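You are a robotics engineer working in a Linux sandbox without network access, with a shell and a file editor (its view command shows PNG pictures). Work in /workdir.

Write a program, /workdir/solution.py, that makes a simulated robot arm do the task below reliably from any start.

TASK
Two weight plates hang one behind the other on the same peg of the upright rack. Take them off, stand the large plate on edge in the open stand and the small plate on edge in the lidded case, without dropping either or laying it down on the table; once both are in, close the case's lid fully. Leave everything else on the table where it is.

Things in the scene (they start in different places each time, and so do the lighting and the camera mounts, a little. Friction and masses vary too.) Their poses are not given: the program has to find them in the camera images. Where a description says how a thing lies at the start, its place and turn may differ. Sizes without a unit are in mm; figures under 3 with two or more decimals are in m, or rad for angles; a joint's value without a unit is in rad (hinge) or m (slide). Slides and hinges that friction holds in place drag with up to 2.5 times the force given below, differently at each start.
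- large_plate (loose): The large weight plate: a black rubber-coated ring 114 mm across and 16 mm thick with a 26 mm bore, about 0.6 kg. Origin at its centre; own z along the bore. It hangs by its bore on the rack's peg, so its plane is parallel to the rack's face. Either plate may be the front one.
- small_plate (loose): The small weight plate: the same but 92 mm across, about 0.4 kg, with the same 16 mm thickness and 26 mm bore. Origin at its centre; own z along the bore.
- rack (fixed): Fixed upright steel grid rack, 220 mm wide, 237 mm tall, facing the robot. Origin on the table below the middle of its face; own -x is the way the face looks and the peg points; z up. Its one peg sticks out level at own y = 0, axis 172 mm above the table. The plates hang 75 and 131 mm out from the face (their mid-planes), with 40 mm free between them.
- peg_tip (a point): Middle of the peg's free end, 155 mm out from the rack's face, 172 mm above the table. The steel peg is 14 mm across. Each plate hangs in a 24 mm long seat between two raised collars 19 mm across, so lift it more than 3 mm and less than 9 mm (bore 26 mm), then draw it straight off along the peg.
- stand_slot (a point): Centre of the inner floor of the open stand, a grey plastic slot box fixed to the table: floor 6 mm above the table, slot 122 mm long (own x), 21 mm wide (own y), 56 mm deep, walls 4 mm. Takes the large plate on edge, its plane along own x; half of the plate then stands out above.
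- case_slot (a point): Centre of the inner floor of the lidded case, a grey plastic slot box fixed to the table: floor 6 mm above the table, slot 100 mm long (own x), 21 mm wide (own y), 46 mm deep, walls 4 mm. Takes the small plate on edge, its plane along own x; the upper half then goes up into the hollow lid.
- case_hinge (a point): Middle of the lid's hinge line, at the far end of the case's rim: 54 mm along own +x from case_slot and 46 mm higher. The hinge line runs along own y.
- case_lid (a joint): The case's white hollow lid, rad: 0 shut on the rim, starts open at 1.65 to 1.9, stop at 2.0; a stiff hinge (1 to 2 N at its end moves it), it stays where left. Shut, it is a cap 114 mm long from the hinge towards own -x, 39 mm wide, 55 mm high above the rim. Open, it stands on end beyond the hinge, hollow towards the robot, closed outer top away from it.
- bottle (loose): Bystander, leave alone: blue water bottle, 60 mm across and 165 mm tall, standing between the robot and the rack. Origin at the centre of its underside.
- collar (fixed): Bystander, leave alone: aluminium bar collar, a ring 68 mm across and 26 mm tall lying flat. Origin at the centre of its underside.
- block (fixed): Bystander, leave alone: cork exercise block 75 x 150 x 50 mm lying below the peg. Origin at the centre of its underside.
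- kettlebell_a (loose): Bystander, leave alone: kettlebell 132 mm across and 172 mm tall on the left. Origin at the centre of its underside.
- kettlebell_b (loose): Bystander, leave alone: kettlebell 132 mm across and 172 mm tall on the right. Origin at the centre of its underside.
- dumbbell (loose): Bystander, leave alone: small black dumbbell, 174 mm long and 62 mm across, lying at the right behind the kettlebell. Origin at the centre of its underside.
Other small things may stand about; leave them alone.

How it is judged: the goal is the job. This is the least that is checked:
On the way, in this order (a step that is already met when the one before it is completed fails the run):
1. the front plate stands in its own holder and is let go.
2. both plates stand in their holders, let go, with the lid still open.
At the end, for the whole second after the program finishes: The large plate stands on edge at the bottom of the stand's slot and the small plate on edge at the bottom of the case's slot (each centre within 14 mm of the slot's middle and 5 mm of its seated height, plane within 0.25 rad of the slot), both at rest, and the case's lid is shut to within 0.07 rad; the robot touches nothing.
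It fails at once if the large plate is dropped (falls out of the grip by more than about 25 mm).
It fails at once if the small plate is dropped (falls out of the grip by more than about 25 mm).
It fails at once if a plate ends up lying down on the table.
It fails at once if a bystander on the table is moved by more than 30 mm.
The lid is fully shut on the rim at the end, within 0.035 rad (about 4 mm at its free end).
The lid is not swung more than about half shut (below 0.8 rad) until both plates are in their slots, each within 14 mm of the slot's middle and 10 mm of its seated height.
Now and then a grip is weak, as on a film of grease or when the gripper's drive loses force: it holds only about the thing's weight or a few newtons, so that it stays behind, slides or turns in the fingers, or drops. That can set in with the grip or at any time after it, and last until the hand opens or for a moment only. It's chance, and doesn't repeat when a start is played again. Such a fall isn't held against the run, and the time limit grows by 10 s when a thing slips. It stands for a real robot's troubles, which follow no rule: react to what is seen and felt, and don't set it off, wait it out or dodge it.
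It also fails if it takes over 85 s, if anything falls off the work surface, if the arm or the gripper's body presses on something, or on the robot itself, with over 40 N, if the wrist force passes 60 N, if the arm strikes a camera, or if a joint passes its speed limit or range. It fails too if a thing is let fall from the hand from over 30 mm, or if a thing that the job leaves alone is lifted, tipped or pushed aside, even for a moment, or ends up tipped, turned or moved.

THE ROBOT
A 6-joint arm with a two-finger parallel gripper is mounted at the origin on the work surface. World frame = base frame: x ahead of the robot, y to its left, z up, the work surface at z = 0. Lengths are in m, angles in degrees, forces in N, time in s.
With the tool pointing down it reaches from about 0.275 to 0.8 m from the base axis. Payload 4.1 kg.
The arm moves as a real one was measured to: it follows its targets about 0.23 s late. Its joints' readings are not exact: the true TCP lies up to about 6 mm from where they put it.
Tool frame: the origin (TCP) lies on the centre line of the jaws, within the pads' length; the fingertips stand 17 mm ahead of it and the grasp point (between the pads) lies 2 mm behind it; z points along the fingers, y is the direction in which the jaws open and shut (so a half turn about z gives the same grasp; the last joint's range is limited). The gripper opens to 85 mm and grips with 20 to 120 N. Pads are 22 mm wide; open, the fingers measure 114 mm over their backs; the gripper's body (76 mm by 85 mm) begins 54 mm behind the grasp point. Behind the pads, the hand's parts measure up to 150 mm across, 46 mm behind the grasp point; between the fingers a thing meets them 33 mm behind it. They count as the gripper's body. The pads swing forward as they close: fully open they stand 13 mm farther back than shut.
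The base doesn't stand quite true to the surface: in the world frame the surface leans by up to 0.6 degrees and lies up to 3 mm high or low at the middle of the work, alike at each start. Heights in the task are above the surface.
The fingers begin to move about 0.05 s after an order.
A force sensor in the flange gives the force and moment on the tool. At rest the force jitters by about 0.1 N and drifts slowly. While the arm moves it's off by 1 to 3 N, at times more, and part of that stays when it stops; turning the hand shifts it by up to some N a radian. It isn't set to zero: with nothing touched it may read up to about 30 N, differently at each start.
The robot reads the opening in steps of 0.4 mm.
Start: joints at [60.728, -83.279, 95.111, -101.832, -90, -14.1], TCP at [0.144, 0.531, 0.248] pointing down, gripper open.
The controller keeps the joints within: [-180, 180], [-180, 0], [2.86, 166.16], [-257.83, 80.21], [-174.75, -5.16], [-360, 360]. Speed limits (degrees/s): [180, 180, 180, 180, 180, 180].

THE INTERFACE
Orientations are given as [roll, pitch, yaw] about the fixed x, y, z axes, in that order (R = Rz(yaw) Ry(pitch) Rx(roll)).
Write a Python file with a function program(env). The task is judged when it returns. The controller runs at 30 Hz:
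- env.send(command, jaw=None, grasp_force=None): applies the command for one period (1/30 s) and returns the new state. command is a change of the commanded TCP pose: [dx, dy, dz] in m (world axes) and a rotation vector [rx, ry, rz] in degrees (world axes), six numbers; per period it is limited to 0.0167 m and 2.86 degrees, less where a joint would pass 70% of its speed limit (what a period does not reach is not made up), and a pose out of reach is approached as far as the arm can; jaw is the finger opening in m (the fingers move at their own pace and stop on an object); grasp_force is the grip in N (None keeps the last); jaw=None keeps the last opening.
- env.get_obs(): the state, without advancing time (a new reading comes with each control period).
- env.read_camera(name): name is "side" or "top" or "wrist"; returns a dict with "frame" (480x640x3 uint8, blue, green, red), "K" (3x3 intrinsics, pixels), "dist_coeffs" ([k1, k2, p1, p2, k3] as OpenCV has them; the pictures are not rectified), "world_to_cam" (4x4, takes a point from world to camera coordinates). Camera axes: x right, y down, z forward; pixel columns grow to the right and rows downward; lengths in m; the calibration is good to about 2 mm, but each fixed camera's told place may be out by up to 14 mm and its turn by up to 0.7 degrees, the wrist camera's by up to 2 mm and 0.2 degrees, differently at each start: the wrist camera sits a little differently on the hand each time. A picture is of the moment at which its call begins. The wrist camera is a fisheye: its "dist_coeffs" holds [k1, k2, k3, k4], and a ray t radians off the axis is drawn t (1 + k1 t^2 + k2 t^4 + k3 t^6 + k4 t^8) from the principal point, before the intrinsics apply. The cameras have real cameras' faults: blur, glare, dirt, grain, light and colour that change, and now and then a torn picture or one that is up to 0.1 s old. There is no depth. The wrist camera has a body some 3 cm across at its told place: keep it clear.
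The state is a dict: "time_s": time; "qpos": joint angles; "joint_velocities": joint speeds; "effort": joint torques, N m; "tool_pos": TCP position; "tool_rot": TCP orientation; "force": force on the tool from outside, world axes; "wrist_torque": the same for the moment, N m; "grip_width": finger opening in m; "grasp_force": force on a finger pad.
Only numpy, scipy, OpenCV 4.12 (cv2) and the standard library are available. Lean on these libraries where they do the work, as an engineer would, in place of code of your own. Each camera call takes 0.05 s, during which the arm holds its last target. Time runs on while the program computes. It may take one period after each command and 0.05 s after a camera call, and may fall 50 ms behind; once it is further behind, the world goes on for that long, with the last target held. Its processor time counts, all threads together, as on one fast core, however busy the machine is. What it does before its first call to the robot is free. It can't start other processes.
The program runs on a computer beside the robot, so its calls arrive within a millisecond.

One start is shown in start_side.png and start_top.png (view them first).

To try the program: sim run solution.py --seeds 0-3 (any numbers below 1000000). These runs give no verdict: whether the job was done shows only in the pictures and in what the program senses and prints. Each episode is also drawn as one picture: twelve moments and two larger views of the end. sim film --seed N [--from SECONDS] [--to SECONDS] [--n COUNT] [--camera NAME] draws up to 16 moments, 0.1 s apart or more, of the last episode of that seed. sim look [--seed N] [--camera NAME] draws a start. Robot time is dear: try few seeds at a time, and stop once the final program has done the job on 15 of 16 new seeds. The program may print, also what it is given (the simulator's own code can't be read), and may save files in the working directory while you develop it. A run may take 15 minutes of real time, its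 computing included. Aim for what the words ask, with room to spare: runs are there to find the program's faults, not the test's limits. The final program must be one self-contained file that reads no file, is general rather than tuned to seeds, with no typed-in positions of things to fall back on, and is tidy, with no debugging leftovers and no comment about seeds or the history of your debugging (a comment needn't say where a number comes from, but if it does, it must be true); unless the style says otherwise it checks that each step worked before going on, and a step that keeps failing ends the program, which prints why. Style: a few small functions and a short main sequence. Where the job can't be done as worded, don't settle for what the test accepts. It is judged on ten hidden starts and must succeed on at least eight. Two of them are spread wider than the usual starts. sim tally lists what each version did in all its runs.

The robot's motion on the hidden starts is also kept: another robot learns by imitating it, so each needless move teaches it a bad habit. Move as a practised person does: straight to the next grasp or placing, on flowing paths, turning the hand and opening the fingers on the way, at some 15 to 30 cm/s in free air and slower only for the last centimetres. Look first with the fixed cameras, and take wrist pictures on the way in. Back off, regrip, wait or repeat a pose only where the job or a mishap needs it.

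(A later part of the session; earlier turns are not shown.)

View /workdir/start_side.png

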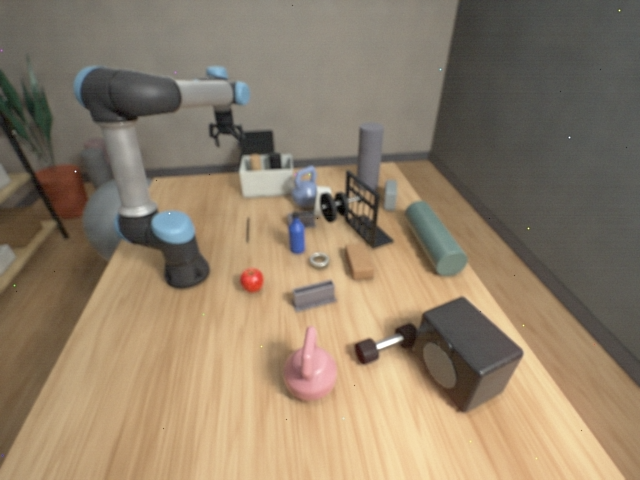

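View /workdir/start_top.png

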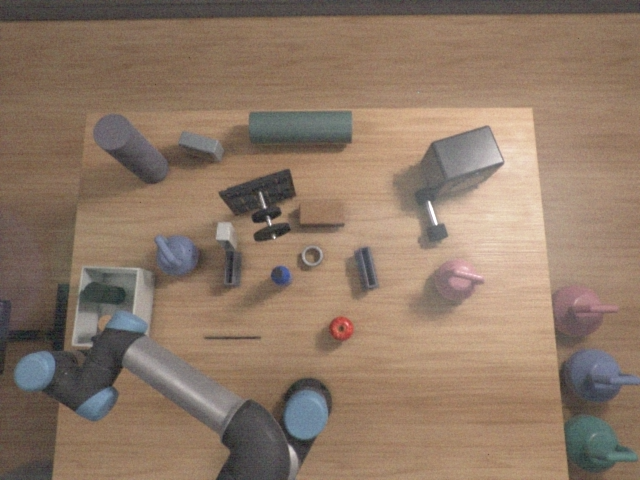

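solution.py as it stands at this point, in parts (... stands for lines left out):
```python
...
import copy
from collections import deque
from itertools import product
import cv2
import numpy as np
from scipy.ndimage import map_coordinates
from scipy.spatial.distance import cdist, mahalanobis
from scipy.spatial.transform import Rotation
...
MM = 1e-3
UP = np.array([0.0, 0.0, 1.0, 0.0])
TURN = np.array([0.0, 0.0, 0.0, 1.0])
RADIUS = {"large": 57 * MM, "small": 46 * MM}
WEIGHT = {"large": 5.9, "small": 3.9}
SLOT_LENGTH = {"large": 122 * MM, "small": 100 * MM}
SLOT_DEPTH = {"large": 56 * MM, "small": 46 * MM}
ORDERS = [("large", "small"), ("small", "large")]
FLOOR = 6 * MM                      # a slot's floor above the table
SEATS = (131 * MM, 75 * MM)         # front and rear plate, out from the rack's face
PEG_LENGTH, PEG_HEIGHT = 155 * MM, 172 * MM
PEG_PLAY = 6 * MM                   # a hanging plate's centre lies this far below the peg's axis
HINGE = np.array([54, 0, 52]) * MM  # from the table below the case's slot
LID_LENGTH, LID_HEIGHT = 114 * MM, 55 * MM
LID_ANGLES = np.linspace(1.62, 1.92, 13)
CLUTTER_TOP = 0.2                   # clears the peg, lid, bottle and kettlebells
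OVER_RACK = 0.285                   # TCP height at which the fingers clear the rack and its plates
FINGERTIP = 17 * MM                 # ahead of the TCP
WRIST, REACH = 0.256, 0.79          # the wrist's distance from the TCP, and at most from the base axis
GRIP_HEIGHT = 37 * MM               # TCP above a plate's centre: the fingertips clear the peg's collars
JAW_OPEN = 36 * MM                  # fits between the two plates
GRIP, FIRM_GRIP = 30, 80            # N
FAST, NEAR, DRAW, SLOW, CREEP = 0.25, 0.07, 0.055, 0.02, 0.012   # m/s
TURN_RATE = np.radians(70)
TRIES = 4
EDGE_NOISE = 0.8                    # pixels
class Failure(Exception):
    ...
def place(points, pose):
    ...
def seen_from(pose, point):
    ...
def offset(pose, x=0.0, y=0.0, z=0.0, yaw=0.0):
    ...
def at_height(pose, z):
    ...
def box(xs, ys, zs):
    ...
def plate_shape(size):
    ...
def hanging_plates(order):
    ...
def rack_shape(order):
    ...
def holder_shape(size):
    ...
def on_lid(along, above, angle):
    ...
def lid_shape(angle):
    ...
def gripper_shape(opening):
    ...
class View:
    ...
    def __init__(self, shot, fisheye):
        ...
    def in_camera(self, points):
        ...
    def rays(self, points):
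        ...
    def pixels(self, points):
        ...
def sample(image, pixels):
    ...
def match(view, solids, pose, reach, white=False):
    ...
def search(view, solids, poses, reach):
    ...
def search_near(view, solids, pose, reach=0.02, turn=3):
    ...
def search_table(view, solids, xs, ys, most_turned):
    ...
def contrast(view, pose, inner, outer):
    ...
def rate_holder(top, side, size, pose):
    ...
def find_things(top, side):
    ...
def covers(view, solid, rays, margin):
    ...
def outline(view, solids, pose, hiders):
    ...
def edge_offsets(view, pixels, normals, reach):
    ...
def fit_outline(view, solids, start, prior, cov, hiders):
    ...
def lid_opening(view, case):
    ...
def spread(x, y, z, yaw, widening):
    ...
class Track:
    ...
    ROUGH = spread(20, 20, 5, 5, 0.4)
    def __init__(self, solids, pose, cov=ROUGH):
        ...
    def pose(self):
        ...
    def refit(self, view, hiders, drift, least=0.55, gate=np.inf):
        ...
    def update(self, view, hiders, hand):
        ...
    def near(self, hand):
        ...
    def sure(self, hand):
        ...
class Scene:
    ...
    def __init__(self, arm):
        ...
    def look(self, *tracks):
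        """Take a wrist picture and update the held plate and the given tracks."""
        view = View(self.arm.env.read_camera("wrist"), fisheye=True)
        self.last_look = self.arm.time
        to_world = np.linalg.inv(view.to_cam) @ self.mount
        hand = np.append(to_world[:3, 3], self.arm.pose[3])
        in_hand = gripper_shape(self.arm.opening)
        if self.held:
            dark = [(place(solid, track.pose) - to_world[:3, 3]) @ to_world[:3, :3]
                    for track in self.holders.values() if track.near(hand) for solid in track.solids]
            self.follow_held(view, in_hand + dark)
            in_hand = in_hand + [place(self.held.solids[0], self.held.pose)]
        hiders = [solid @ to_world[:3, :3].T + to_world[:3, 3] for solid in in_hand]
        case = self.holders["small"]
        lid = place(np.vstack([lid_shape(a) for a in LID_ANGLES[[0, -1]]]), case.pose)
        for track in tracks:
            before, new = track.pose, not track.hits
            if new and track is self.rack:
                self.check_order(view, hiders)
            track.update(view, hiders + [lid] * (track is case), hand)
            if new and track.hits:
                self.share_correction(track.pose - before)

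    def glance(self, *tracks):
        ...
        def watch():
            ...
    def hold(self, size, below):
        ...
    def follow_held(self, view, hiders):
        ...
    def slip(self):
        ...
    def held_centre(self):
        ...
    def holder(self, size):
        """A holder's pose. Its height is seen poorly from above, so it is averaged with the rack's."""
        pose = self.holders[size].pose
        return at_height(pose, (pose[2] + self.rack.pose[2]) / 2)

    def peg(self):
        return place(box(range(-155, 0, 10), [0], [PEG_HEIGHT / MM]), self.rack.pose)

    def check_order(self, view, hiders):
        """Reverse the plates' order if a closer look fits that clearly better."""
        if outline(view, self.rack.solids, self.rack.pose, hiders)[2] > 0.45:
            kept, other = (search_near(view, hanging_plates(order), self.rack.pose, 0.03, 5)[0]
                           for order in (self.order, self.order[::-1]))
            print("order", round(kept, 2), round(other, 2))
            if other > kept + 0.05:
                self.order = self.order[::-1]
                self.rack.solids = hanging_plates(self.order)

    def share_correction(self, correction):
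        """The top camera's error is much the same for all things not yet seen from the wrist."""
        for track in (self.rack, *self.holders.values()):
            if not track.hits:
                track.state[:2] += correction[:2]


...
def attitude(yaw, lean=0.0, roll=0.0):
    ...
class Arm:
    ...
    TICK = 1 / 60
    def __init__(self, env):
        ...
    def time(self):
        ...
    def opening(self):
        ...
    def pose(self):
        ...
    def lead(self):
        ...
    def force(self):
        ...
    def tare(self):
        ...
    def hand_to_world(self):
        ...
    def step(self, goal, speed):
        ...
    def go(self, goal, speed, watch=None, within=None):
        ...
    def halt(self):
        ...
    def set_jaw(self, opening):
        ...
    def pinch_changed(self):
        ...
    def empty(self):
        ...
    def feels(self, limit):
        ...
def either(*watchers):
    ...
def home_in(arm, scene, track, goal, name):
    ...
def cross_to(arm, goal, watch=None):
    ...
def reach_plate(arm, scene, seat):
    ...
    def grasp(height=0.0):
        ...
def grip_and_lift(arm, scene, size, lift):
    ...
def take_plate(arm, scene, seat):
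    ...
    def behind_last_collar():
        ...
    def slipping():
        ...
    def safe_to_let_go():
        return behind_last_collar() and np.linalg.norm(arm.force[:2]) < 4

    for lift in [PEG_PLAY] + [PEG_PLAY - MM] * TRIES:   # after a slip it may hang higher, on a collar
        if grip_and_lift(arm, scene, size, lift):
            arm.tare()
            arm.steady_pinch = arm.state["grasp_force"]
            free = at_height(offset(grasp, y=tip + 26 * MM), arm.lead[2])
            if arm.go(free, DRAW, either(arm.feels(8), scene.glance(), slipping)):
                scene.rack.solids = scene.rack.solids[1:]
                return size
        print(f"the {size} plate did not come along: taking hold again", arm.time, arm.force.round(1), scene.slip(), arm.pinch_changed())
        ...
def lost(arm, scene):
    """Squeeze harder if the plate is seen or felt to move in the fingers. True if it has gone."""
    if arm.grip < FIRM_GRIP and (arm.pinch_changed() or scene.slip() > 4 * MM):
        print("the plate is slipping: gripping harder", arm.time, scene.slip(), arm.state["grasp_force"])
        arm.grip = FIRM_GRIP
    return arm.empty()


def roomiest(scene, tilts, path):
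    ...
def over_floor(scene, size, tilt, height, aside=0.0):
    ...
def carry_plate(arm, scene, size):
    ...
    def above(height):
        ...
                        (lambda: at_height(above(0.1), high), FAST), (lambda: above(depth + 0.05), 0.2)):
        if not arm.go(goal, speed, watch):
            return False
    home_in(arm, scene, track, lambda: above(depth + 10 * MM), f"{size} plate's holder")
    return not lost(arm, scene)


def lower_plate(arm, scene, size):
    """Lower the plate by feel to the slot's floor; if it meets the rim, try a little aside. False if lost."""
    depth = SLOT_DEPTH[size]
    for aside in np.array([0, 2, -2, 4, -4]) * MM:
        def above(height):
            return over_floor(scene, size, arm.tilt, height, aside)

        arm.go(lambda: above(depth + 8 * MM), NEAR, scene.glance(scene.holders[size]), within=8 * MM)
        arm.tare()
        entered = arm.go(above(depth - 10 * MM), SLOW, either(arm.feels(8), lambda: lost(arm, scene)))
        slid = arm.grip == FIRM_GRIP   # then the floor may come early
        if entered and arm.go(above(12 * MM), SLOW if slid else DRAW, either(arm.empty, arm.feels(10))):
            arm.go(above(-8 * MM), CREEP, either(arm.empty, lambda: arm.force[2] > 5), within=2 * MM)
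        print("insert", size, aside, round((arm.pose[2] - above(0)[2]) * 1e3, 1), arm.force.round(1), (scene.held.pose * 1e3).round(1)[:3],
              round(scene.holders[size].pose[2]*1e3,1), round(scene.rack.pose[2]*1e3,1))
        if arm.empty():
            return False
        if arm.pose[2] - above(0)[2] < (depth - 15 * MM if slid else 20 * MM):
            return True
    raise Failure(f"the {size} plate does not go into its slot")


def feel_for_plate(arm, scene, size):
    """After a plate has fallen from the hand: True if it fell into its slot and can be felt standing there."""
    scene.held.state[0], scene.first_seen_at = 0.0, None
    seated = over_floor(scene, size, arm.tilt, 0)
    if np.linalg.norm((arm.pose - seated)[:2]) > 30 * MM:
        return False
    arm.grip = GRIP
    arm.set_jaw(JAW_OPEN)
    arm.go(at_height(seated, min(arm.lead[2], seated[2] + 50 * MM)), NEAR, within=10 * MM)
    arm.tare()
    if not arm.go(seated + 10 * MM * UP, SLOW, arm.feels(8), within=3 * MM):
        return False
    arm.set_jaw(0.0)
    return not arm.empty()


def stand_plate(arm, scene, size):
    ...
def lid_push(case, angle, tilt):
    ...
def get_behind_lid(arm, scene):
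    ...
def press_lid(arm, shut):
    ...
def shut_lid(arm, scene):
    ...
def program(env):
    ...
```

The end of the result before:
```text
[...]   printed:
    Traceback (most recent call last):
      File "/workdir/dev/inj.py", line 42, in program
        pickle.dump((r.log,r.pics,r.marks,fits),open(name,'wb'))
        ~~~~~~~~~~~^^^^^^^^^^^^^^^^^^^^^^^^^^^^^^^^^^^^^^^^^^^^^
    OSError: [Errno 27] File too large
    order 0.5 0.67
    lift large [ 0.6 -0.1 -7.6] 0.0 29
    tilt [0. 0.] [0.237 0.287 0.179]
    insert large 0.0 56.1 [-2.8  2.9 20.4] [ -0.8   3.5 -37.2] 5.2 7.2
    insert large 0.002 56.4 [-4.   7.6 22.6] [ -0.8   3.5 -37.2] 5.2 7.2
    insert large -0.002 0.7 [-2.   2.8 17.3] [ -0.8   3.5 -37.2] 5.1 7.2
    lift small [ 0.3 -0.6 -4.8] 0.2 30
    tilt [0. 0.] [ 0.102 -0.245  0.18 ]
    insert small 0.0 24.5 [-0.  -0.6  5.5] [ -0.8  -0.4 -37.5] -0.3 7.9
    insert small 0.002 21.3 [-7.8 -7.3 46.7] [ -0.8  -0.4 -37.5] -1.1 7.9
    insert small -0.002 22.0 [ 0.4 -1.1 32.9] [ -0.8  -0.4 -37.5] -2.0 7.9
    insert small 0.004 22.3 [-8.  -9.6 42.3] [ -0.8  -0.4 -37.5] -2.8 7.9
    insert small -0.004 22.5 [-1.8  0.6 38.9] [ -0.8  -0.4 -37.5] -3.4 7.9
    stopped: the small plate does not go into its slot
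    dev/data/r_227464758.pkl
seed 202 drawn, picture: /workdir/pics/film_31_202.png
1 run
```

```bash
cd /workdir; rm dev/data/r_227464758.pkl; cat > dev/t13.py <<'E'
import sys,pickle,glob,os;sys.path.insert(0,'.')
from solution import *
from multiprocessing import Pool
def run(f):
    log,pics,marks,fits=pickle.load(open(f,'rb'));o=[]
    F=[x for x in fits if len(x[2])==2 and len(x[2][0])==120][:3]
    p0=F[0][4][:4]
    for (j,tc,sol,st,pr,cov,hid,(p,c,a)) in F:
        v=View(pics[j][2],True);order=ORDERS[int(np.ptp(sol[0][:,1])<.1)];r=[]
        for od in(order,order[::-1]):
            S=hanging_plates(od);sc,q=search_near(v,S,p0,.03,5)
            r+=[sc,fit_outline(v,S,np.append(q,0),np.append(p0,0),Track.ROUGH,hid)[2]]
        o.append('%.2f/%.2f  %.2f/%.2f'%(r[0],r[2],r[1],r[3]))
    H=[x[7][2] for x in fits if len(x[2])==2 and len(x[2][0])==8];K=[x[7][2] for x in fits if len(x[2][0])==120 and abs(x[4][0])>.1]
    return f[-8:-4]+' '+' | '.join(o)+'   holder<.6: %d/%d rack<.6: %d/%d'%(sum(h<.6 for h in H),len(H),sum(h<.6 for h in K),len(K))
with Pool(4) as p:print('\n'.join(p.map(run,sorted(glob.glob('dev/data/r_*'))[1:])))
E
python3 dev/t13.py
```

```text
3199 0.62/0.51  0.83/0.35 | 0.69/0.57  0.87/0.46 | 0.65/0.54  0.84/0.42   holder<.6: 0/34 rack<.6: 0/18
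7982 0.65/0.48  0.78/0.44 | 0.67/0.55  0.78/0.45 | 0.64/0.53  0.75/0.33   holder<.6: 0/24 rack<.6: 0/13
9466 0.58/0.52  0.87/0.46 | 0.69/0.52  0.89/0.48 | 0.66/0.48  0.89/0.45   holder<.6: 0/23 rack<.6: 0/16
9896 0.59/0.50  0.77/0.45 | 0.63/0.56  0.87/0.35 | 0.67/0.67  0.84/0.45   holder<.6: 0/25 rack<.6: 2/19
0326 0.65/0.56  0.83/0.44 | 0.64/0.56  0.84/0.42 | 0.62/0.54  0.82/0.43   holder<.6: 1/25 rack<.6: 2/16
3367 0.62/0.55  0.91/0.49 | 0.64/0.56  0.75/0.40 | 0.64/0.56  0.79/0.44   holder<.6: 0/23 rack<.6: 0/13
7803 0.64/0.52  0.84/0.33 | 0.71/0.51  0.71/0.38 | 0.62/0.55  0.70/0.43   holder<.6: 0/20 rack<.6: 0/14
0430 0.68/0.60  0.88/0.52 | 0.71/0.65  0.78/0.42 | 0.72/0.67  0.81/0.46   holder<.6: 0/21 rack<.6: 3/20
7101 0.63/0.50  0.87/0.38 | 0.68/0.54  0.86/0.47 | 0.66/0.52  0.83/0.43   holder<.6: 0/26 rack<.6: 0/13
4445 0.63/0.52  0.87/0.46 | 0.62/0.50  0.80/0.53 | 0.59/0.49  0.84/0.44   holder<.6: 0/25 rack<.6: 0/13
2427 0.69/0.55  0.89/0.44 | 0.65/0.53  0.81/0.43 | 0.62/0.51  0.84/0.43   holder<.6: 0/22 rack<.6: 0/13
3038 0.68/0.59  0.74/0.53 | 0.56/0.52  0.66/0.43 | 0.68/0.52  0.73/0.36   holder<.6: 0/26 rack<.6: 0/15
4977 0.67/0.52  0.90/0.50 | 0.62/0.50  0.78/0.51 | 0.62/0.50  0.87/0.37   holder<.6: 1/23 rack<.6: 1/13
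1816 0.56/0.45  0.57/0.28 | 0.58/0.46  0.73/0.42 | 0.53/0.42  0.67/0.34   holder<.6: 0/24 rack<.6: 1/16
9626 0.63/0.49  0.86/0.42 | 0.65/0.50  0.81/0.45 | 0.67/0.51  0.83/0.40   holder<.6: 0/23 rack<.6: 0/13
0863 0.67/0.50  0.75/0.31 | 0.69/0.58  0.80/0.41 | 0.69/0.59  0.83/0.45   holder<.6: 0/23 rack<.6: 0/14
5259 0.68/0.55  0.87/0.46 | 0.66/0.54  0.83/0.48 | 0.63/0.51  0.81/0.38   holder<.6: 0/25 rack<.6: 0/13
2855 0.58/0.51  0.90/0.41 | 0.66/0.57  0.91/0.48 | 0.64/0.53  0.84/0.46   holder<.6: 0/20 rack<.6: 0/14
9472 0.71/0.55  0.89/0.35 | 0.73/0.64  0.89/0.44 | 0.71/0.66  0.92/0.43   holder<.6: 0/25 rack<.6: 0/14
5732 0.69/0.65  0.85/0.42 | 0.69/0.64  0.84/0.46 | 0.69/0.63  0.80/0.37   holder<.6: 0/23 rack<.6: 0/14
9646 0.69/0.60  0.90/0.42 | 0.66/0.56  0.84/0.45 | 0.67/0.65  0.90/0.43   holder<.6: 0/20 rack<.6: 0/14
9991 0.72/0.67  0.85/0.43 | 0.71/0.63  0.86/0.43 | 0.69/0.65  0.85/0.51   holder<.6: 0/25 rack<.6: 0/14
8389 0.64/0.65  0.83/0.39 | 0.69/0.63  0.83/0.40 | 0.68/0.61  0.77/0.39   holder<.6: 0/21 rack<.6: 1/14
9929 0.62/0.57  0.81/0.40 | 0.63/0.57  0.79/0.43 | 0.61/0.55  0.83/0.43   holder<.6: 0/26 rack<.6: 0/12
1781 0.61/0.51  0.79/0.43 | 0.63/0.53  0.84/0.54 | 0.61/0.49  0.81/0.54   holder<.6: 0/25 rack<.6: 0/14
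```

```bash
cd /workdir; python3 - <<'E'
import re
s=open('solution.py').read()
def rep(a,b,n=1):
    global s
    assert s.count(a)==n,(s.count(a),a)
    s=s.replace(a,b)
def between(a,b,new):
    global s
    i=s.index(a);j=s.index(b,i) if b else len(s);s=s[:i]+new+s[j:]
rep('''            if new and track is self.rack:
                self.check_order(view, hiders)
''','')
rep('''            if new and track.hits:
''','''            if track is self.rack and not track.hits:
                self.try_other_order(view, hiders, hand)
            if new and track.hits:
''')
between("    def check_order","    def share_correction",'''    def try_other_order(self, view, hiders, hand):
        """The plates' outlines did not fit: take them to hang the other way round if that does."""
        self.rack.solids = hanging_plates(self.order[::-1])
        self.rack.update(view, hiders, hand)
        if self.rack.hits:
            self.order = self.order[::-1]
        self.rack.solids = hanging_plates(self.order)

''')
between("def lower_plate","def feel_for_plate",'''def lower_plate(arm, scene, size):
    """Lower the plate by feel to the slot's floor; if it is stopped early, try a little aside. False if lost.

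    A plate that stops twice at the same depth inside the slot is on the floor: it has slid in the fingers.
    """
    depth, last_gap = SLOT_DEPTH[size], np.inf
    for aside in np.array([0, 2, -2, 4, -4]) * MM:
        def above(height):
            return over_floor(scene, size, arm.tilt, height, aside)

        arm.go(lambda: above(depth + 8 * MM), NEAR, scene.glance(scene.holders[size]), within=8 * MM)
        arm.tare()
        entered = arm.go(above(depth - 10 * MM), SLOW, either(arm.feels(8), lambda: lost(arm, scene)))
        wary = aside or arm.grip == FIRM_GRIP
        if entered and arm.go(above(12 * MM), SLOW if wary else DRAW, either(arm.empty, arm.feels(10))):
            arm.go(above(-8 * MM), CREEP, either(arm.empty, lambda: arm.force[2] > 5), within=2 * MM)
        if arm.empty():
            return False
        gap = arm.pose[2] - above(0)[2]
        if gap < 20 * MM or gap < depth - 12 * MM and abs(gap - last_gap) < 5 * MM:
            return True
        print(f"the {size} plate was stopped {gap / MM:.0f} mm above the slot's floor")
        last_gap = gap
    raise Failure(f"the {size} plate does not go into its slot")


''')
s=re.sub(r'^ *print\("(lift|tilt|lid|shut)".*\n','',s,flags=re.M)
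rep(', arm.time, arm.force.round(1), scene.slip(), arm.pinch_changed())',')')
rep(', arm.time, scene.slip(), arm.state["grasp_force"])',')')
open('solution.py','w').write(s)
E
cat solution.py; awk 'length>120' solution.py
```

```text
"""Take two weight plates off a peg, stand each in its holder and shut the case's lid.

The fixed cameras find the rack and the holders. The wrist camera refines their poses on the way
in, and that of the plate in the hand, by fitting the outlines of their known shapes.
A pose is (x, y, z, yaw) in m and rad. The hand's frame is the tool frame with z pointing up.
"""
import copy
from collections import deque
from itertools import product

import cv2
import numpy as np
from scipy.ndimage import map_coordinates
from scipy.spatial.distance import cdist, mahalanobis
from scipy.spatial.transform import Rotation

cv2.setNumThreads(1)

MM = 1e-3
UP = np.array([0.0, 0.0, 1.0, 0.0])
TURN = np.array([0.0, 0.0, 0.0, 1.0])

RADIUS = {"large": 57 * MM, "small": 46 * MM}
WEIGHT = {"large": 5.9, "small": 3.9}
SLOT_LENGTH = {"large": 122 * MM, "small": 100 * MM}
SLOT_DEPTH = {"large": 56 * MM, "small": 46 * MM}
ORDERS = [("large", "small"), ("small", "large")]
FLOOR = 6 * MM                      # a slot's floor above the table
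SEATS = (131 * MM, 75 * MM)         # front and rear plate, out from the rack's face
PEG_LENGTH, PEG_HEIGHT = 155 * MM, 172 * MM
PEG_PLAY = 6 * MM                   # a hanging plate's centre lies this far below the peg's axis
HINGE = np.array([54, 0, 52]) * MM  # from the table below the case's slot
LID_LENGTH, LID_HEIGHT = 114 * MM, 55 * MM
LID_ANGLES = np.linspace(1.62, 1.92, 13)
CLUTTER_TOP = 0.2                   # clears the peg, lid, bottle and kettlebells
OVER_RACK = 0.285                   # TCP height at which the fingers clear the rack and its plates

FINGERTIP = 17 * MM                 # ahead of the TCP
WRIST, REACH = 0.256, 0.79          # the wrist's distance from the TCP, and at most from the base axis
GRIP_HEIGHT = 37 * MM               # TCP above a plate's centre: the fingertips clear the peg's collars
JAW_OPEN = 36 * MM                  # fits between the two plates
GRIP, FIRM_GRIP = 30, 80            # N
FAST, NEAR, DRAW, SLOW, CREEP = 0.25, 0.07, 0.055, 0.02, 0.012   # m/s
TURN_RATE = np.radians(70)
TRIES = 4
EDGE_NOISE = 0.8                    # pixels


class Failure(Exception):
    """A step that cannot be completed."""


# ---------------------------------------------------------------- shapes

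def place(points, pose):
    """Points of a thing's own frame, in the frame in which its pose is given."""
    c, s = np.cos(pose[3]), np.sin(pose[3])
    return np.asarray(points) @ np.array([[c, s, 0], [-s, c, 0], [0, 0, 1]]) + pose[:3]


def seen_from(pose, point):
    """Points, or a pose's position, in a thing's own frame."""
    return place(point[..., :3] - pose[:3], -pose[3] * TURN)


def offset(pose, x=0.0, y=0.0, z=0.0, yaw=0.0):
    """A pose shifted along its own axes, then turned."""
    return np.append(place([x, y, z], pose), pose[3] + yaw)


def at_height(pose, z):
    return pose + (z - pose[2]) * UP


def box(xs, ys, zs):
    """Corners of a box, or a grid of points, given in mm."""
    return np.array(list(product(xs, ys, zs))) * MM


def plate_shape(size):
    """A plate on edge about its centre, bore along x. In pictures it looks 0.7 mm smaller all round."""
    a = np.linspace(0, 2 * np.pi, 60, endpoint=False)
    rim = (RADIUS[size] - 0.7 * MM) * np.c_[0 * a, np.cos(a), np.sin(a)]
    return np.vstack([rim - [7.3 * MM, 0, 0], rim + [7.3 * MM, 0, 0]])


def hanging_plates(order):
    return [plate_shape(size) + [-seat, 0, PEG_HEIGHT - PEG_PLAY] for size, seat in zip(order, SEATS)]


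def rack_shape(order):
    """The plates, the grid and the foot behind it."""
    return hanging_plates(order) + [box((0, 12), (-110, 110), (0, 237)), box((0, 80), (-110, 110), (0, 8))]


def holder_shape(size):
    """The slot box and the flange it stands on."""
    x, top = SLOT_LENGTH[size] / MM / 2 + 4, (FLOOR + SLOT_DEPTH[size]) / MM
    return [box((-x, x), (-14.5, 14.5), (0, top)), box((-x - 4, x + 4), (-27.5, 27.5), (0, 6))]


def on_lid(along, above, angle):
    """A point of the lid, given along it from the hinge and above its rim, in the case's frame."""
    c, s = np.cos(angle), np.sin(angle)
    return HINGE + along * np.array([-c, 0, s]) + above * np.array([s, 0, c])


def lid_shape(angle):
    return np.array([on_lid(u, w, angle) + [0, y, 0]
                     for u, y, w in product((0, LID_LENGTH), (-19.5 * MM, 19.5 * MM), (0, LID_HEIGHT))])


def gripper_shape(opening):
    """Fingers and linkage in the hand's frame."""
    y = opening / MM / 2
    fingers = [box((-12, 12), (side * y, side * (y + 16)), (-18, 40)) for side in (-1, 1)]
    return fingers + [box((-20, 20), (-75, 75), (30, 110))]


# ---------------------------------------------------------------- pictures

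class View:
    """One picture as two maps: `wood`, in which grey and black things are dark, and `white`."""

    def __init__(self, shot, fisheye):
        blue, green, red = cv2.split(cv2.GaussianBlur(shot["frame"].astype(np.float32), (0, 0), 0.7))
        vivid_blue = np.maximum(blue - np.maximum(green, red) - 18, 0)   # the bottle is not grey
        self.wood = (red + green) / 2 - 0.75 * blue + 2 * vivid_blue
        self.white = np.minimum(blue, np.minimum(green, red))
        self.K, self.dist = np.array(shot["K"], float), np.array(shot["dist_coeffs"], float)
        self.to_cam, self.fisheye = np.array(shot["world_to_cam"], float), fisheye

    def in_camera(self, points):
        return points @ self.to_cam[:3, :3].T + self.to_cam[:3, 3]

    def rays(self, points):
        """Undistorted image coordinates, in which straight edges stay straight."""
        p = self.in_camera(points)
        return p[:, :2] / np.maximum(p[:, 2:], 1e-3)

    def pixels(self, points):
        project = cv2.fisheye.projectPoints if self.fisheye else cv2.projectPoints
        p = self.in_camera(points).reshape(-1, 1, 3)
        return project(p, np.zeros(3), np.zeros(3), self.K, self.dist)[0].reshape(-1, 2)


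def sample(image, pixels):
    return map_coordinates(image, pixels.T[::-1], order=1, mode="nearest").T


def match(view, solids, pose, reach, white=False):
    """Best correlation of a dark, or white, silhouette within reach of a pose: (score, shifted pose)."""
    mid = place(np.vstack(solids).mean(0), pose)
    probe = view.pixels(mid + 0.01 * np.array([[0, 0, 0], [1, 0, 0], [0, 1, 0]]))
    px_per_m = (probe[1:] - probe[0]).T / 0.01
    shapes = [view.pixels(place(s, pose)) for s in solids]
    low = np.floor(np.vstack(shapes).min(0)).astype(int) - 6
    size = np.ceil(np.vstack(shapes).max(0)).astype(int) + 6 - low
    pad = np.ceil(np.abs(px_per_m).max(1) * reach).astype(int)
    a, b = np.maximum(low - pad, 0), np.minimum(low + size + pad, view.wood.shape[::-1])
    if np.any(b - a < size):
        return 0.0, pose
    inside = np.zeros(size[::-1], np.uint8)
    for shape in shapes:
        hull = cv2.convexHull(np.round((shape - low) * 16).astype(np.int32))
        cv2.fillConvexPoly(inside, hull, 255, cv2.LINE_8, 4)
    near = cv2.dilate(inside, np.ones((9, 9), np.uint8))
    image, sign = (view.white, 1) if white else (view.wood, -1)
    template = cv2.GaussianBlur(sign * inside.astype(np.float32), (0, 0), 0.8)
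    scores = cv2.matchTemplate(image[a[1]:b[1], a[0]:b[0]], template, cv2.TM_CCOEFF_NORMED, mask=near)
    _, score, _, at = cv2.minMaxLoc(np.nan_to_num(scores, posinf=0, neginf=0))
    return score, pose + np.r_[np.linalg.solve(px_per_m, a + at - low), 0, 0]


def search(view, solids, poses, reach):
    return max((match(view, solids, pose, reach) for pose in poses), key=lambda m: m[0])


def search_near(view, solids, pose, reach=0.02, turn=3):
    return search(view, solids, [pose + a * TURN for a in np.radians(turn * np.arange(-2, 3))], reach)


def search_table(view, solids, xs, ys, most_turned):
    """The best pose in each 0.2 m tile of the table, best first."""
    yaws = np.radians(np.arange(-most_turned, most_turned + 1, 10))
    found = [search(view, solids, [np.array([x, y, 0, a]) for a in yaws], 0.1) for x, y in product(xs, ys)]
    return [pose for _, pose in sorted(found, key=lambda m: -m[0])]


def contrast(view, pose, inner, outer):
    """How much lighter some points of a thing look than others, from -1 to 1."""
    a, b = (np.median(sample(view.white, view.pixels(place(p, pose)))) for p in (inner, outer))
    return float(np.clip((a - b) / 30, -1, 1))


def rate_holder(top, side, size, pose):
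    """Score a place as a holder: its silhouette, a slot darker than the rim, a white lid or none."""
    score, pose = search_near(top, holder_shape(size), pose)
    xs, rim = range(-30, 31, 10), [(FLOOR + SLOT_DEPTH[size]) / MM]
    slot = contrast(top, pose, box(xs, (-13, 13), rim), box(xs, (-3, 0, 3), rim))
    around = np.vstack([box((92, 102, 112), (-55, 55), [158]), box([165], (-20, 0, 20), [158])])
    lid = 0.1 * contrast(top, pose, box((92, 102, 112), (-8, 0, 8), [158]), around)
    lid += 0.3 * (match(side, [lid_shape(1.78)], pose, 0.04, white=True)[0] - 0.5)
    return score + 0.08 * slot - 0.1 * pose[3] ** 2 + (lid if size == "small" else -max(lid, 0)), pose


def find_things(top, side):
    """Worst score, plate order, rack pose and holder poses, searched for within the arm's reach."""
    rough = search_table(top, rack_shape(ORDERS[0]), (0.6, 0.8), (-0.2, 0.0, 0.2), 60)[0]
    (score, rack), order = max(((search_near(top, rack_shape(o), rough), o) for o in ORDERS),
                               key=lambda m: m[0][0])
    spots = search_table(top, holder_shape("large"), (0.36, 0.56), np.linspace(-0.4, 0.4, 5), 40)[:7]
    stands, cases = ([rate_holder(top, side, size, pose) for pose in spots] for size in ("large", "small"))
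    pairs = [(s, c) for s, c in product(stands, cases) if np.linalg.norm(s[1][:2] - c[1][:2]) > 0.1]
    stand, case = max(pairs, key=lambda p: p[0][0] + p[1][0])
    return min(score, stand[0], case[0]), order, rack, {"large": stand[1], "small": case[1]}


def covers(view, solid, rays, margin):
    """Which rays pass through a convex solid, grown by a margin in pixels."""
    corners = view.rays(solid)
    hull = corners[cv2.convexHull(corners.astype(np.float32), returnPoints=False).ravel()]
    edges = np.roll(hull, -1, axis=0) - hull
    outward = np.c_[edges[:, 1], -edges[:, 0]] / np.linalg.norm(edges, axis=1, keepdims=True)
    return np.max(rays @ outward.T - np.sum(hull * outward, axis=1), axis=1) < margin / view.K[0, 0]


def outline(view, solids, pose, hiders):
    """Points on a thing's visible outline (own frame), their outward image normals, the share visible."""
    points, ahead = [], []
    for solid in solids:
        hull = cv2.convexHull(view.rays(place(solid, pose)).astype(np.float32), returnPoints=False)
        loop = solid[hull.ravel()]
        for a, b in zip(loop, np.roll(loop, -1, axis=0)):
            length = np.linalg.norm(b - a)
            n = max(1, round(length / (4 * MM)))
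            points.append(a + np.outer((np.arange(n) + 0.5) / n, b - a))
            ahead.append(points[-1] + (b - a) / length * MM)
    points, ahead = np.vstack(points), np.vstack(ahead)
    rays = view.rays(place(points, pose))
    outer = ~np.any([covers(view, place(s, pose), rays, -0.05) for s in solids], axis=0)
    seen = outer & (np.linalg.norm(rays, axis=1) < 1.5)
    for hider in hiders:
        seen &= ~covers(view, hider, rays, 4)
    if seen.sum() < 15:
        return None, None, 0.0
    along = view.pixels(place(ahead[seen], pose)) - view.pixels(place(points[seen], pose))
    normals = np.c_[along[:, 1], -along[:, 0]] / np.linalg.norm(along, axis=1, keepdims=True)
    return points[seen], normals, seen.sum() / outer.sum()


def edge_offsets(view, pixels, normals, reach):
    """Distance along each normal to the steepest step from dark to wood, and the step's weight."""
    steps = np.arange(-reach - 1, reach + 1.01, 0.5)
    profile = sample(view.wood, pixels[:, None] + normals[:, None] * steps[:, None])
    slope = profile[:, 2:] - profile[:, :-2]
    peak = np.argmax(slope[:, 1:-1], axis=1) + 1
    before, top, after = (slope[np.arange(len(peak)), peak + k] for k in (-1, 0, 1))
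    shift = 0.5 * (after - before) / np.maximum(2 * top - before - after, 1e-6)
    weight = np.clip(top / (0.6 * max(np.percentile(top, 75), 5)), 0, 1)
    weight[(top < np.maximum(before, after)) | (weight < 0.25)] = 0
    return steps[peak + 1] + 0.5 * np.clip(shift, -1, 1), weight


def fit_outline(view, solids, start, prior, cov, hiders):
    """Robust fit of an outline under a Gaussian prior: (state, covariance, share of edges that agree).

    The state is the pose and, fifth, the pixels by which blur and exposure widen the outline.
    """
    state, belief = start, np.linalg.inv(cov)
    for reach in (5, 3, 2):
        pose = state[:4]
        points, normals, visible = outline(view, solids, pose, hiders)
        if not visible:
            return prior, cov, 0.0
        pixels = view.pixels(place(points, pose))
        found, weight = edge_offsets(view, pixels + state[4] * normals, normals, reach)
        slopes = [np.sum((view.pixels(place(points, pose + d)) - pixels) * normals, axis=1) / 1e-4
                  for d in 1e-4 * np.eye(4)]
        design = np.c_[np.transpose(slopes), np.ones(len(points))]
        step = np.zeros(5)
        for scale in (reach, reach / 2, 0.6, 0.5):
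            trust = weight / (1 + ((found - design @ step) / scale) ** 2) / EDGE_NOISE ** 2
            information = design.T @ (design * trust[:, None]) + belief
            step = np.linalg.solve(information, design.T @ (found * trust) + belief @ (prior - state))
        state = state + step
    agree = (np.abs(found - design @ step) < 0.8) & (weight > 0)
    return state, np.linalg.inv(information), agree.mean()


def lid_opening(view, case):
    """The widest angle of the open lid that the edges along its outline leave likely."""
    votes = []
    for angle in LID_ANGLES:
        points, normals, _ = outline(view, [lid_shape(angle)], case, [])
        pixels = view.pixels(place(points, case))
        step = sample(view.white, pixels - normals) - sample(view.white, pixels + normals)
        votes.append(np.clip(step, -40, 40)[points[:, 2] > 0.12].mean())
    return min(LID_ANGLES[np.array(votes) >= max(votes) - 3][-1] + 0.05, LID_ANGLES[-1])


def spread(x, y, z, yaw, widening):
    """Covariance of a state from standard deviations in mm, degrees and pixels."""
    return np.diag([x * MM, y * MM, z * MM, np.radians(yaw), widening]) ** 2


class Track:
    """A thing's pose, refined picture by picture."""
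    ROUGH = spread(20, 20, 5, 5, 0.4)

    def __init__(self, solids, pose, cov=ROUGH):
        self.solids, self.state, self.cov = solids, np.append(pose, 0.0), cov
        self.hits = self.misses = 0   # pictures that agreed, and those since that did not
        self.hand = None              # the hand's pose at the last one that agreed

    @property
    def pose(self):
        return self.state[:4]

    def refit(self, view, hiders, drift, least=0.55, gate=np.inf):
        """Follow the outline from the present estimate; True if the picture agreed.
< truncated lines 322-510 >
...r _ in range(ticks):
            gap = goal - self.trail[-1]
            turning = np.linalg.norm(gap[3:]) / TURN_RATE
            left = max(np.linalg.norm(gap[:3]) / speed, turning, self.TICK)
            shares = np.repeat([self.TICK / left, self.TICK / max(turning, 0.5 * left, self.TICK)], 3)
            self.trail.append(self.trail[-1] + gap * shares)
        change = np.mean(self.trail, axis=0) - self.command
        shift, spin = np.linalg.norm(change[:3]), np.degrees(np.linalg.norm(change[3:]))
        last_joint = spin + np.degrees(shift / np.linalg.norm(self.command[:2]))
        change /= max(1, shift / (13 * MM), spin / 2.8, last_joint / 4.0)   # within the controller's limits
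        turn = attitude(*(self.command + change)[3:]) * attitude(*self.command[3:]).inv()
        self.command = self.command + change
        self.state = self.env.send(np.r_[change[:3], turn.as_rotvec(degrees=True)], self.jaw, self.grip)
        return left <= self.TICK

    def go(self, goal, speed, watch=None, within=None):
        """Head for a pose, or a function giving one. False if the watcher called a halt.

        Returns when the lead point is there, or, given `within`, when the hand itself is that close.
        """
        patience = 45
        while True:
            pose = goal() if callable(goal) else goal
            there = self.step(np.r_[pose, self.tilt], speed)
            if watch and watch():
                self.halt()
                return False
            patience -= there
            if there and (within is None or patience < 0 or np.linalg.norm((self.pose - pose)[:3]) < within):
                return True

    def halt(self):
        """Call the target back to where the hand is."""
        self.trail.extend([np.r_[self.state["tool_pos"], self.command[3:]]] * self.trail.maxlen)
        self.step(self.trail[-1], SLOW)

    def set_jaw(self, opening):
        """Move the fingers, and wait until they are there or have stopped on something."""
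        self.jaw, widths = opening, deque(maxlen=5)
        for _ in range(45):
            self.step(self.trail[-1], SLOW)
            widths.append(self.opening)
            if abs(self.opening - opening) < 4 * MM or len(widths) == 5 and np.ptp(widths) < 0.3 * MM:
                return

    def pinch_changed(self):
        """The force on the pads stays very steady as long as nothing moves between them."""
        return abs(self.state["grasp_force"] - self.steady_pinch) > 0.8

    def empty(self):
        return self.opening < 6 * MM

    def feels(self, limit):
        """A watcher that halts a move when the force passes a limit."""
        return lambda: np.linalg.norm(self.force) > limit


def either(*watchers):
    return lambda: any(watch() for watch in watchers)


# ---------------------------------------------------------------- the job

def home_in(arm, scene, track, goal, name):
    """Come to a pose just above a thing, its place confirmed by wrist pictures taken on the way."""
    for aside in (-0.05, 0.05, None):
        arm.go(goal, 0.15, scene.glance(track), within=15 * MM)
        for _ in range(3):
            if not track.sure(arm.pose):
                scene.look(track)
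                arm.go(goal, NEAR, within=10 * MM)
        if track.hits >= 2:
            return
        if aside:
            print(f"the {name} is hard to see: looking from another place")
            raised = at_height(arm.lead, OVER_RACK + 0.02)
            arm.go(raised, 0.15, scene.glance(track))
            arm.go(offset(raised, -0.03, aside), 0.15, scene.glance(track), within=10 * MM)
            arm.go(lambda: at_height(goal(), raised[2]), 0.15, scene.glance(track))
    raise Failure(f"the wrist camera cannot make out the {name}")


def cross_to(arm, goal, watch=None):
    """Swing the empty hand over the rack's height to a pose."""
    start = arm.lead
    arm.go(lambda: at_height(0.7 * start + 0.3 * goal(), OVER_RACK), FAST, watch)
    arm.go(goal, FAST, watch)


def reach_plate(arm, scene, seat):
    """Bring the open fingers down on either side of a hanging plate's top."""
    rack, arm.jaw, arm.tilt = scene.rack, JAW_OPEN, (0.0, 0.0)

    def grasp(height=0.0):
        return offset(rack.pose, -seat, 0, PEG_HEIGHT - PEG_PLAY + GRIP_HEIGHT + height, np.pi / 2)

    unseen = [track for track in (rack, *scene.holders.values()) if not track.hits]
    cross_to(arm, lambda: at_height(grasp(), OVER_RACK), scene.glance(*unseen))
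    for _ in range(TRIES):
        home_in(arm, scene, rack, lambda: grasp(RADIUS["large"] + FINGERTIP - GRIP_HEIGHT + 8 * MM), "hanging plate")
        arm.tare()
        if arm.go(grasp, NEAR, either(arm.feels(10), scene.glance(rack)), within=1.5 * MM):
            return grasp()
    raise Failure("the fingers cannot get round the hanging plate")


def grip_and_lift(arm, scene, size, lift):
    """Close on the plate and lift it clear of the collars. True if it is seen and felt to come along."""
    arm.tare()
    arm.grip = GRIP
    arm.set_jaw(0.0)
    if abs(arm.opening - 16 * MM) > 4 * MM:
        return False
    scene.hold(size, arm.pose[2] - (scene.rack.pose[2] + PEG_HEIGHT - PEG_PLAY))
    if not arm.go(arm.lead + lift * UP, NEAR, arm.feels(30), within=1 * MM):
        return False
    scene.look()
    return scene.slip() < 1.8 * MM and -arm.force[2] > 0.5 * WEIGHT[size]


def take_plate(arm, scene, seat):
    """Fetch a plate from the peg and return its size. If it slips, take hold of it afresh."""
    grasp = reach_plate(arm, scene, seat)
    size, tip = scene.order[SEATS.index(seat)], PEG_LENGTH - seat

    def behind_last_collar():
        return seen_from(grasp, arm.pose)[1] < tip - 19 * MM

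    def slipping():
        return behind_last_collar() and (arm.pinch_changed() or scene.slip() > 2.5 * MM)

    def safe_to_let_go():
        return behind_last_collar() and np.linalg.norm(arm.force[:2]) < 4

    for lift in [PEG_PLAY] + [PEG_PLAY - MM] * TRIES:   # after a slip it may hang higher, on a collar
        if grip_and_lift(arm, scene, size, lift):
            arm.tare()
            arm.steady_pinch = arm.state["grasp_force"]
            free = at_height(offset(grasp, y=tip + 26 * MM), arm.lead[2])
            if arm.go(free, DRAW, either(arm.feels(8), scene.glance(), slipping)):
                scene.rack.solids = scene.rack.solids[1:]
                return size
        print(f"the {size} plate did not come along: taking hold again")
        arm.go(at_height(grasp, arm.lead[2]), SLOW, either(safe_to_let_go, arm.feels(40)), within=1 * MM)
        arm.set_jaw(JAW_OPEN)
        scene.held = None
        arm.go(at_height(arm.lead, grasp[2]), NEAR, within=1.5 * MM)
    raise Failure(f"the {size} plate does not come off the peg")


def lost(arm, scene):
    """Squeeze harder if the plate is seen or felt to move in the fingers. True if it has gone."""
    if arm.grip < FIRM_GRIP and (arm.pinch_changed() or scene.slip() > 4 * MM):
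        print("the plate is slipping: gripping harder")
        arm.grip = FIRM_GRIP
    return arm.empty()


def roomiest(scene, tilts, path):
    """The first tilt (lean, roll) that keeps the hand clear of the rack and in easy reach, or else the best."""
    rack = np.vstack([place(box([0], range(-110, 111, 10), range(117, 238, 10)), scene.rack.pose), scene.peg()])
    hand = np.vstack([box((-11, 11), (-8, 8), (-17, 0)), box((-13, 13), (-25, 0, 25), (10, 25)),
                      box((-20, 20), range(-65, 66, 26), (45, 60, 75, 90)),
                      box(range(-38, 39, 19), range(-42, 43, 21), (56, 75, 95, 115, 135))])
    room = []
    for tilt in np.radians(tilts):
        poses = path(tilt)
        swept = np.vstack([attitude(pose[3], *tilt).apply(hand) + pose[:3] for pose in poses])
        wrist = attitude(poses[0][3], *tilt).apply([0, 0, WRIST]) + poses[0][:3]
        room.append(min(cdist(swept, rack).min(), REACH - np.linalg.norm(wrist[:2])))
        if room[-1] > 22 * MM:
            break
    return np.radians(tilts[np.argmax(room)])


def over_floor(scene, size, tilt, height, aside=0.0):
    """Hand pose that puts the held plate's lower edge this far above its slot's floor.

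    Where the peg overhangs the slot, the plate is led round its tip, on the robot's side.
    """
    holder, berth = scene.holder(size), RADIUS[size] + 19 * MM
    z = FLOOR + RADIUS[size] + height
    half_chord = np.sqrt(max(0.0, berth ** 2 - min(0.0, z - PEG_HEIGHT) ** 2))
    peg = seen_from(holder, scene.peg())
    along = np.min(peg[np.abs(peg[:, 1]) < 27 * MM, 0] - half_chord, initial=0.0) if half_chord else 0.0
    centre = offset(holder, along, aside, z, np.pi)
    return offset(centre, *-attitude(0, *tilt).apply(scene.held_centre()))


def carry_plate(arm, scene, size):
    """Take the plate up over the clutter, turning it on the way, and down to just above its slot."""
    track, depth = scene.holders[size], SLOT_DEPTH[size]

    def above(height):
        return over_floor(scene, size, arm.tilt, height)

    watch = either(lambda: lost(arm, scene), scene.glance(track))
    high, start = CLUTTER_TOP + RADIUS[size] + GRIP_HEIGHT, offset(arm.lead, y=8 * MM)
    tilt = roomiest(scene, [(0, 0), (10, 0), (20, 0)],
                    lambda tilt: [over_floor(scene, size, tilt, h) for h in (0, depth / 2, depth)])
    if not arm.go(at_height(start, high - 0.015) + 0.15 * TURN, FAST, watch):
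        return False
    arm.tilt = tilt
    for goal, speed in ((lambda: at_height(0.8 * start + 0.2 * above(0.1), high), FAST),
                        (lambda: at_height(above(0.1), high), FAST), (lambda: above(depth + 0.05), 0.2)):
        if not arm.go(goal, speed, watch):
            return False
    home_in(arm, scene, track, lambda: above(depth + 10 * MM), f"{size} plate's holder")
    return not lost(arm, scene)


def lower_plate(arm, scene, size):
    """Lower the plate by feel to the slot's floor; if it is stopped early, try a little aside. False if lost.

    A plate that stops twice at the same depth inside the slot is on the floor: it has slid in the fingers.
    """
    depth, last_gap = SLOT_DEPTH[size], np.inf
    for aside in np.array([0, 2, -2, 4, -4]) * MM:
        def above(height):
            return over_floor(scene, size, arm.tilt, height, aside)

        arm.go(lambda: above(depth + 8 * MM), NEAR, scene.glance(scene.holders[size]), within=8 * MM)
        arm.tare()
        entered = arm.go(above(depth - 10 * MM), SLOW, either(arm.feels(8), lambda: lost(arm, scene)))
        wary = aside or arm.grip == FIRM_GRIP
        if entered and arm.go(above(12 * MM), SLOW if wary else DRAW, either(arm.empty, arm.feels(10))):
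            arm.go(above(-8 * MM), CREEP, either(arm.empty, lambda: arm.force[2] > 5), within=2 * MM)
        if arm.empty():
            return False
        gap = arm.pose[2] - above(0)[2]
        if gap < 20 * MM or gap < depth - 12 * MM and abs(gap - last_gap) < 5 * MM:
            return True
        print(f"the {size} plate was stopped {gap / MM:.0f} mm above the slot's floor")
        last_gap = gap
    raise Failure(f"the {size} plate does not go into its slot")


def feel_for_plate(arm, scene, size):
    """After a plate has fallen from the hand: True if it fell into its slot and can be felt standing there."""
    scene.held.state[0], scene.first_seen_at = 0.0, None
    seated = over_floor(scene, size, arm.tilt, 0)
    if np.linalg.norm((arm.pose - seated)[:2]) > 30 * MM:
        return False
    arm.grip = GRIP
    arm.set_jaw(JAW_OPEN)
    arm.go(at_height(seated, min(arm.lead[2], seated[2] + 50 * MM)), NEAR, within=10 * MM)
    arm.tare()
    if not arm.go(seated + 10 * MM * UP, SLOW, arm.feels(8), within=3 * MM):
        return False
    arm.set_jaw(0.0)
    return not arm.empty()


def stand_plate(arm, scene, size):
    """Put the held plate in its holder, let go and rise clear."""
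    if not (carry_plate(arm, scene, size) and lower_plate(arm, scene, size) or feel_for_plate(arm, scene, size)):
        raise Failure(f"the {size} plate fell out of the hand and is not in its slot")
    arm.set_jaw(30 * MM)
    scene.held = None
    arm.go(at_height(arm.lead, CLUTTER_TOP + FINGERTIP), FAST)


def lid_push(case, angle, tilt):
    """Hand poses that take the closed fingertips' near edge from behind the open lid round to shut."""
    edge = attitude(np.pi, *tilt).apply([11 * MM, 0, -FINGERTIP]) - [0, 0, 7 * MM * abs(np.sin(tilt[1]))]
    behind = on_lid(LID_LENGTH, LID_HEIGHT, angle) + [(6 + 16 * np.tan(tilt[0])) * MM, 0, -14 * MM]
    arc = [on_lid(96 * MM, LID_HEIGHT, a) for a in np.linspace(1.5, 0, 11)]
    return [offset(case, *(point - edge), np.pi) for point in [behind] + arc]


def get_behind_lid(arm, scene):
    """Bring the closed fingers down behind the open lid; returns the poses that push it shut."""
    case = scene.holder("small")
    tilts = sorted(product((0, 15, 30), (0, -15, 15, -30, 30)), key=np.linalg.norm)
    for angle in (scene.lid_angle, 2.02):   # a lid that is in the fingers' way is further open than it looked
        arm.tilt = roomiest(scene, tilts, lambda tilt: lid_push(case, angle, tilt)[::3])
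        behind, *arc = lid_push(case, angle, arm.tilt)
        if np.linalg.norm((arm.lead - case)[:2]) > 0.2:
            cross_to(arm, lambda: at_height(behind, OVER_RACK - 0.015))
        else:
            arm.go(at_height(behind, CLUTTER_TOP + FINGERTIP), FAST)
        arm.jaw, arm.grip = 0.0, GRIP
        arm.go(behind + 40 * MM * UP, 0.18)
        arm.tare()
        if arm.go(behind, NEAR, arm.feels(10), within=10 * MM):
            return arc
        arm.go(arm.lead + 30 * MM * UP, NEAR)
    raise Failure("the fingers cannot get behind the lid")


def press_lid(arm, shut):
    """Press the almost shut lid down. True if it meets a hard stop at the height of the rim."""
    if not arm.go(shut + 6 * MM * UP, SLOW, arm.feels(18)):
        return False
    for limit in (11, 18):
        stopped = not arm.go(shut - 10 * MM * UP, 0.008, lambda: arm.force[2] > limit, within=2 * MM)
        if stopped and arm.pose[2] < shut[2] + 6 * MM:
            return True
    return False


def shut_lid(arm, scene):
    """Push the lid over with the closed fingers, press it onto the rim and rise clear."""
    *arc, shut = get_behind_lid(arm, scene)
    speeds = np.linspace(0.17, 0.06, len(arc))
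    closed = all(arm.go(pose, speed, arm.feels(22)) for pose, speed in zip(arc, speeds)) and press_lid(arm, shut)
    arm.go(arm.lead + 50 * MM * UP, 0.15, within=5 * MM)
    if not closed:
        raise Failure("the lid does not come down on the rim")


def program(env):
    arm = Arm(env)
    try:
        scene = Scene(arm)
        for seat in SEATS:
            size = take_plate(arm, scene, seat)
            stand_plate(arm, scene, size)
        shut_lid(arm, scene)
        print("done: both plates stand in their holders and the lid is shut")
    except Failure as reason:
        print(f"stopped: {reason}")
```

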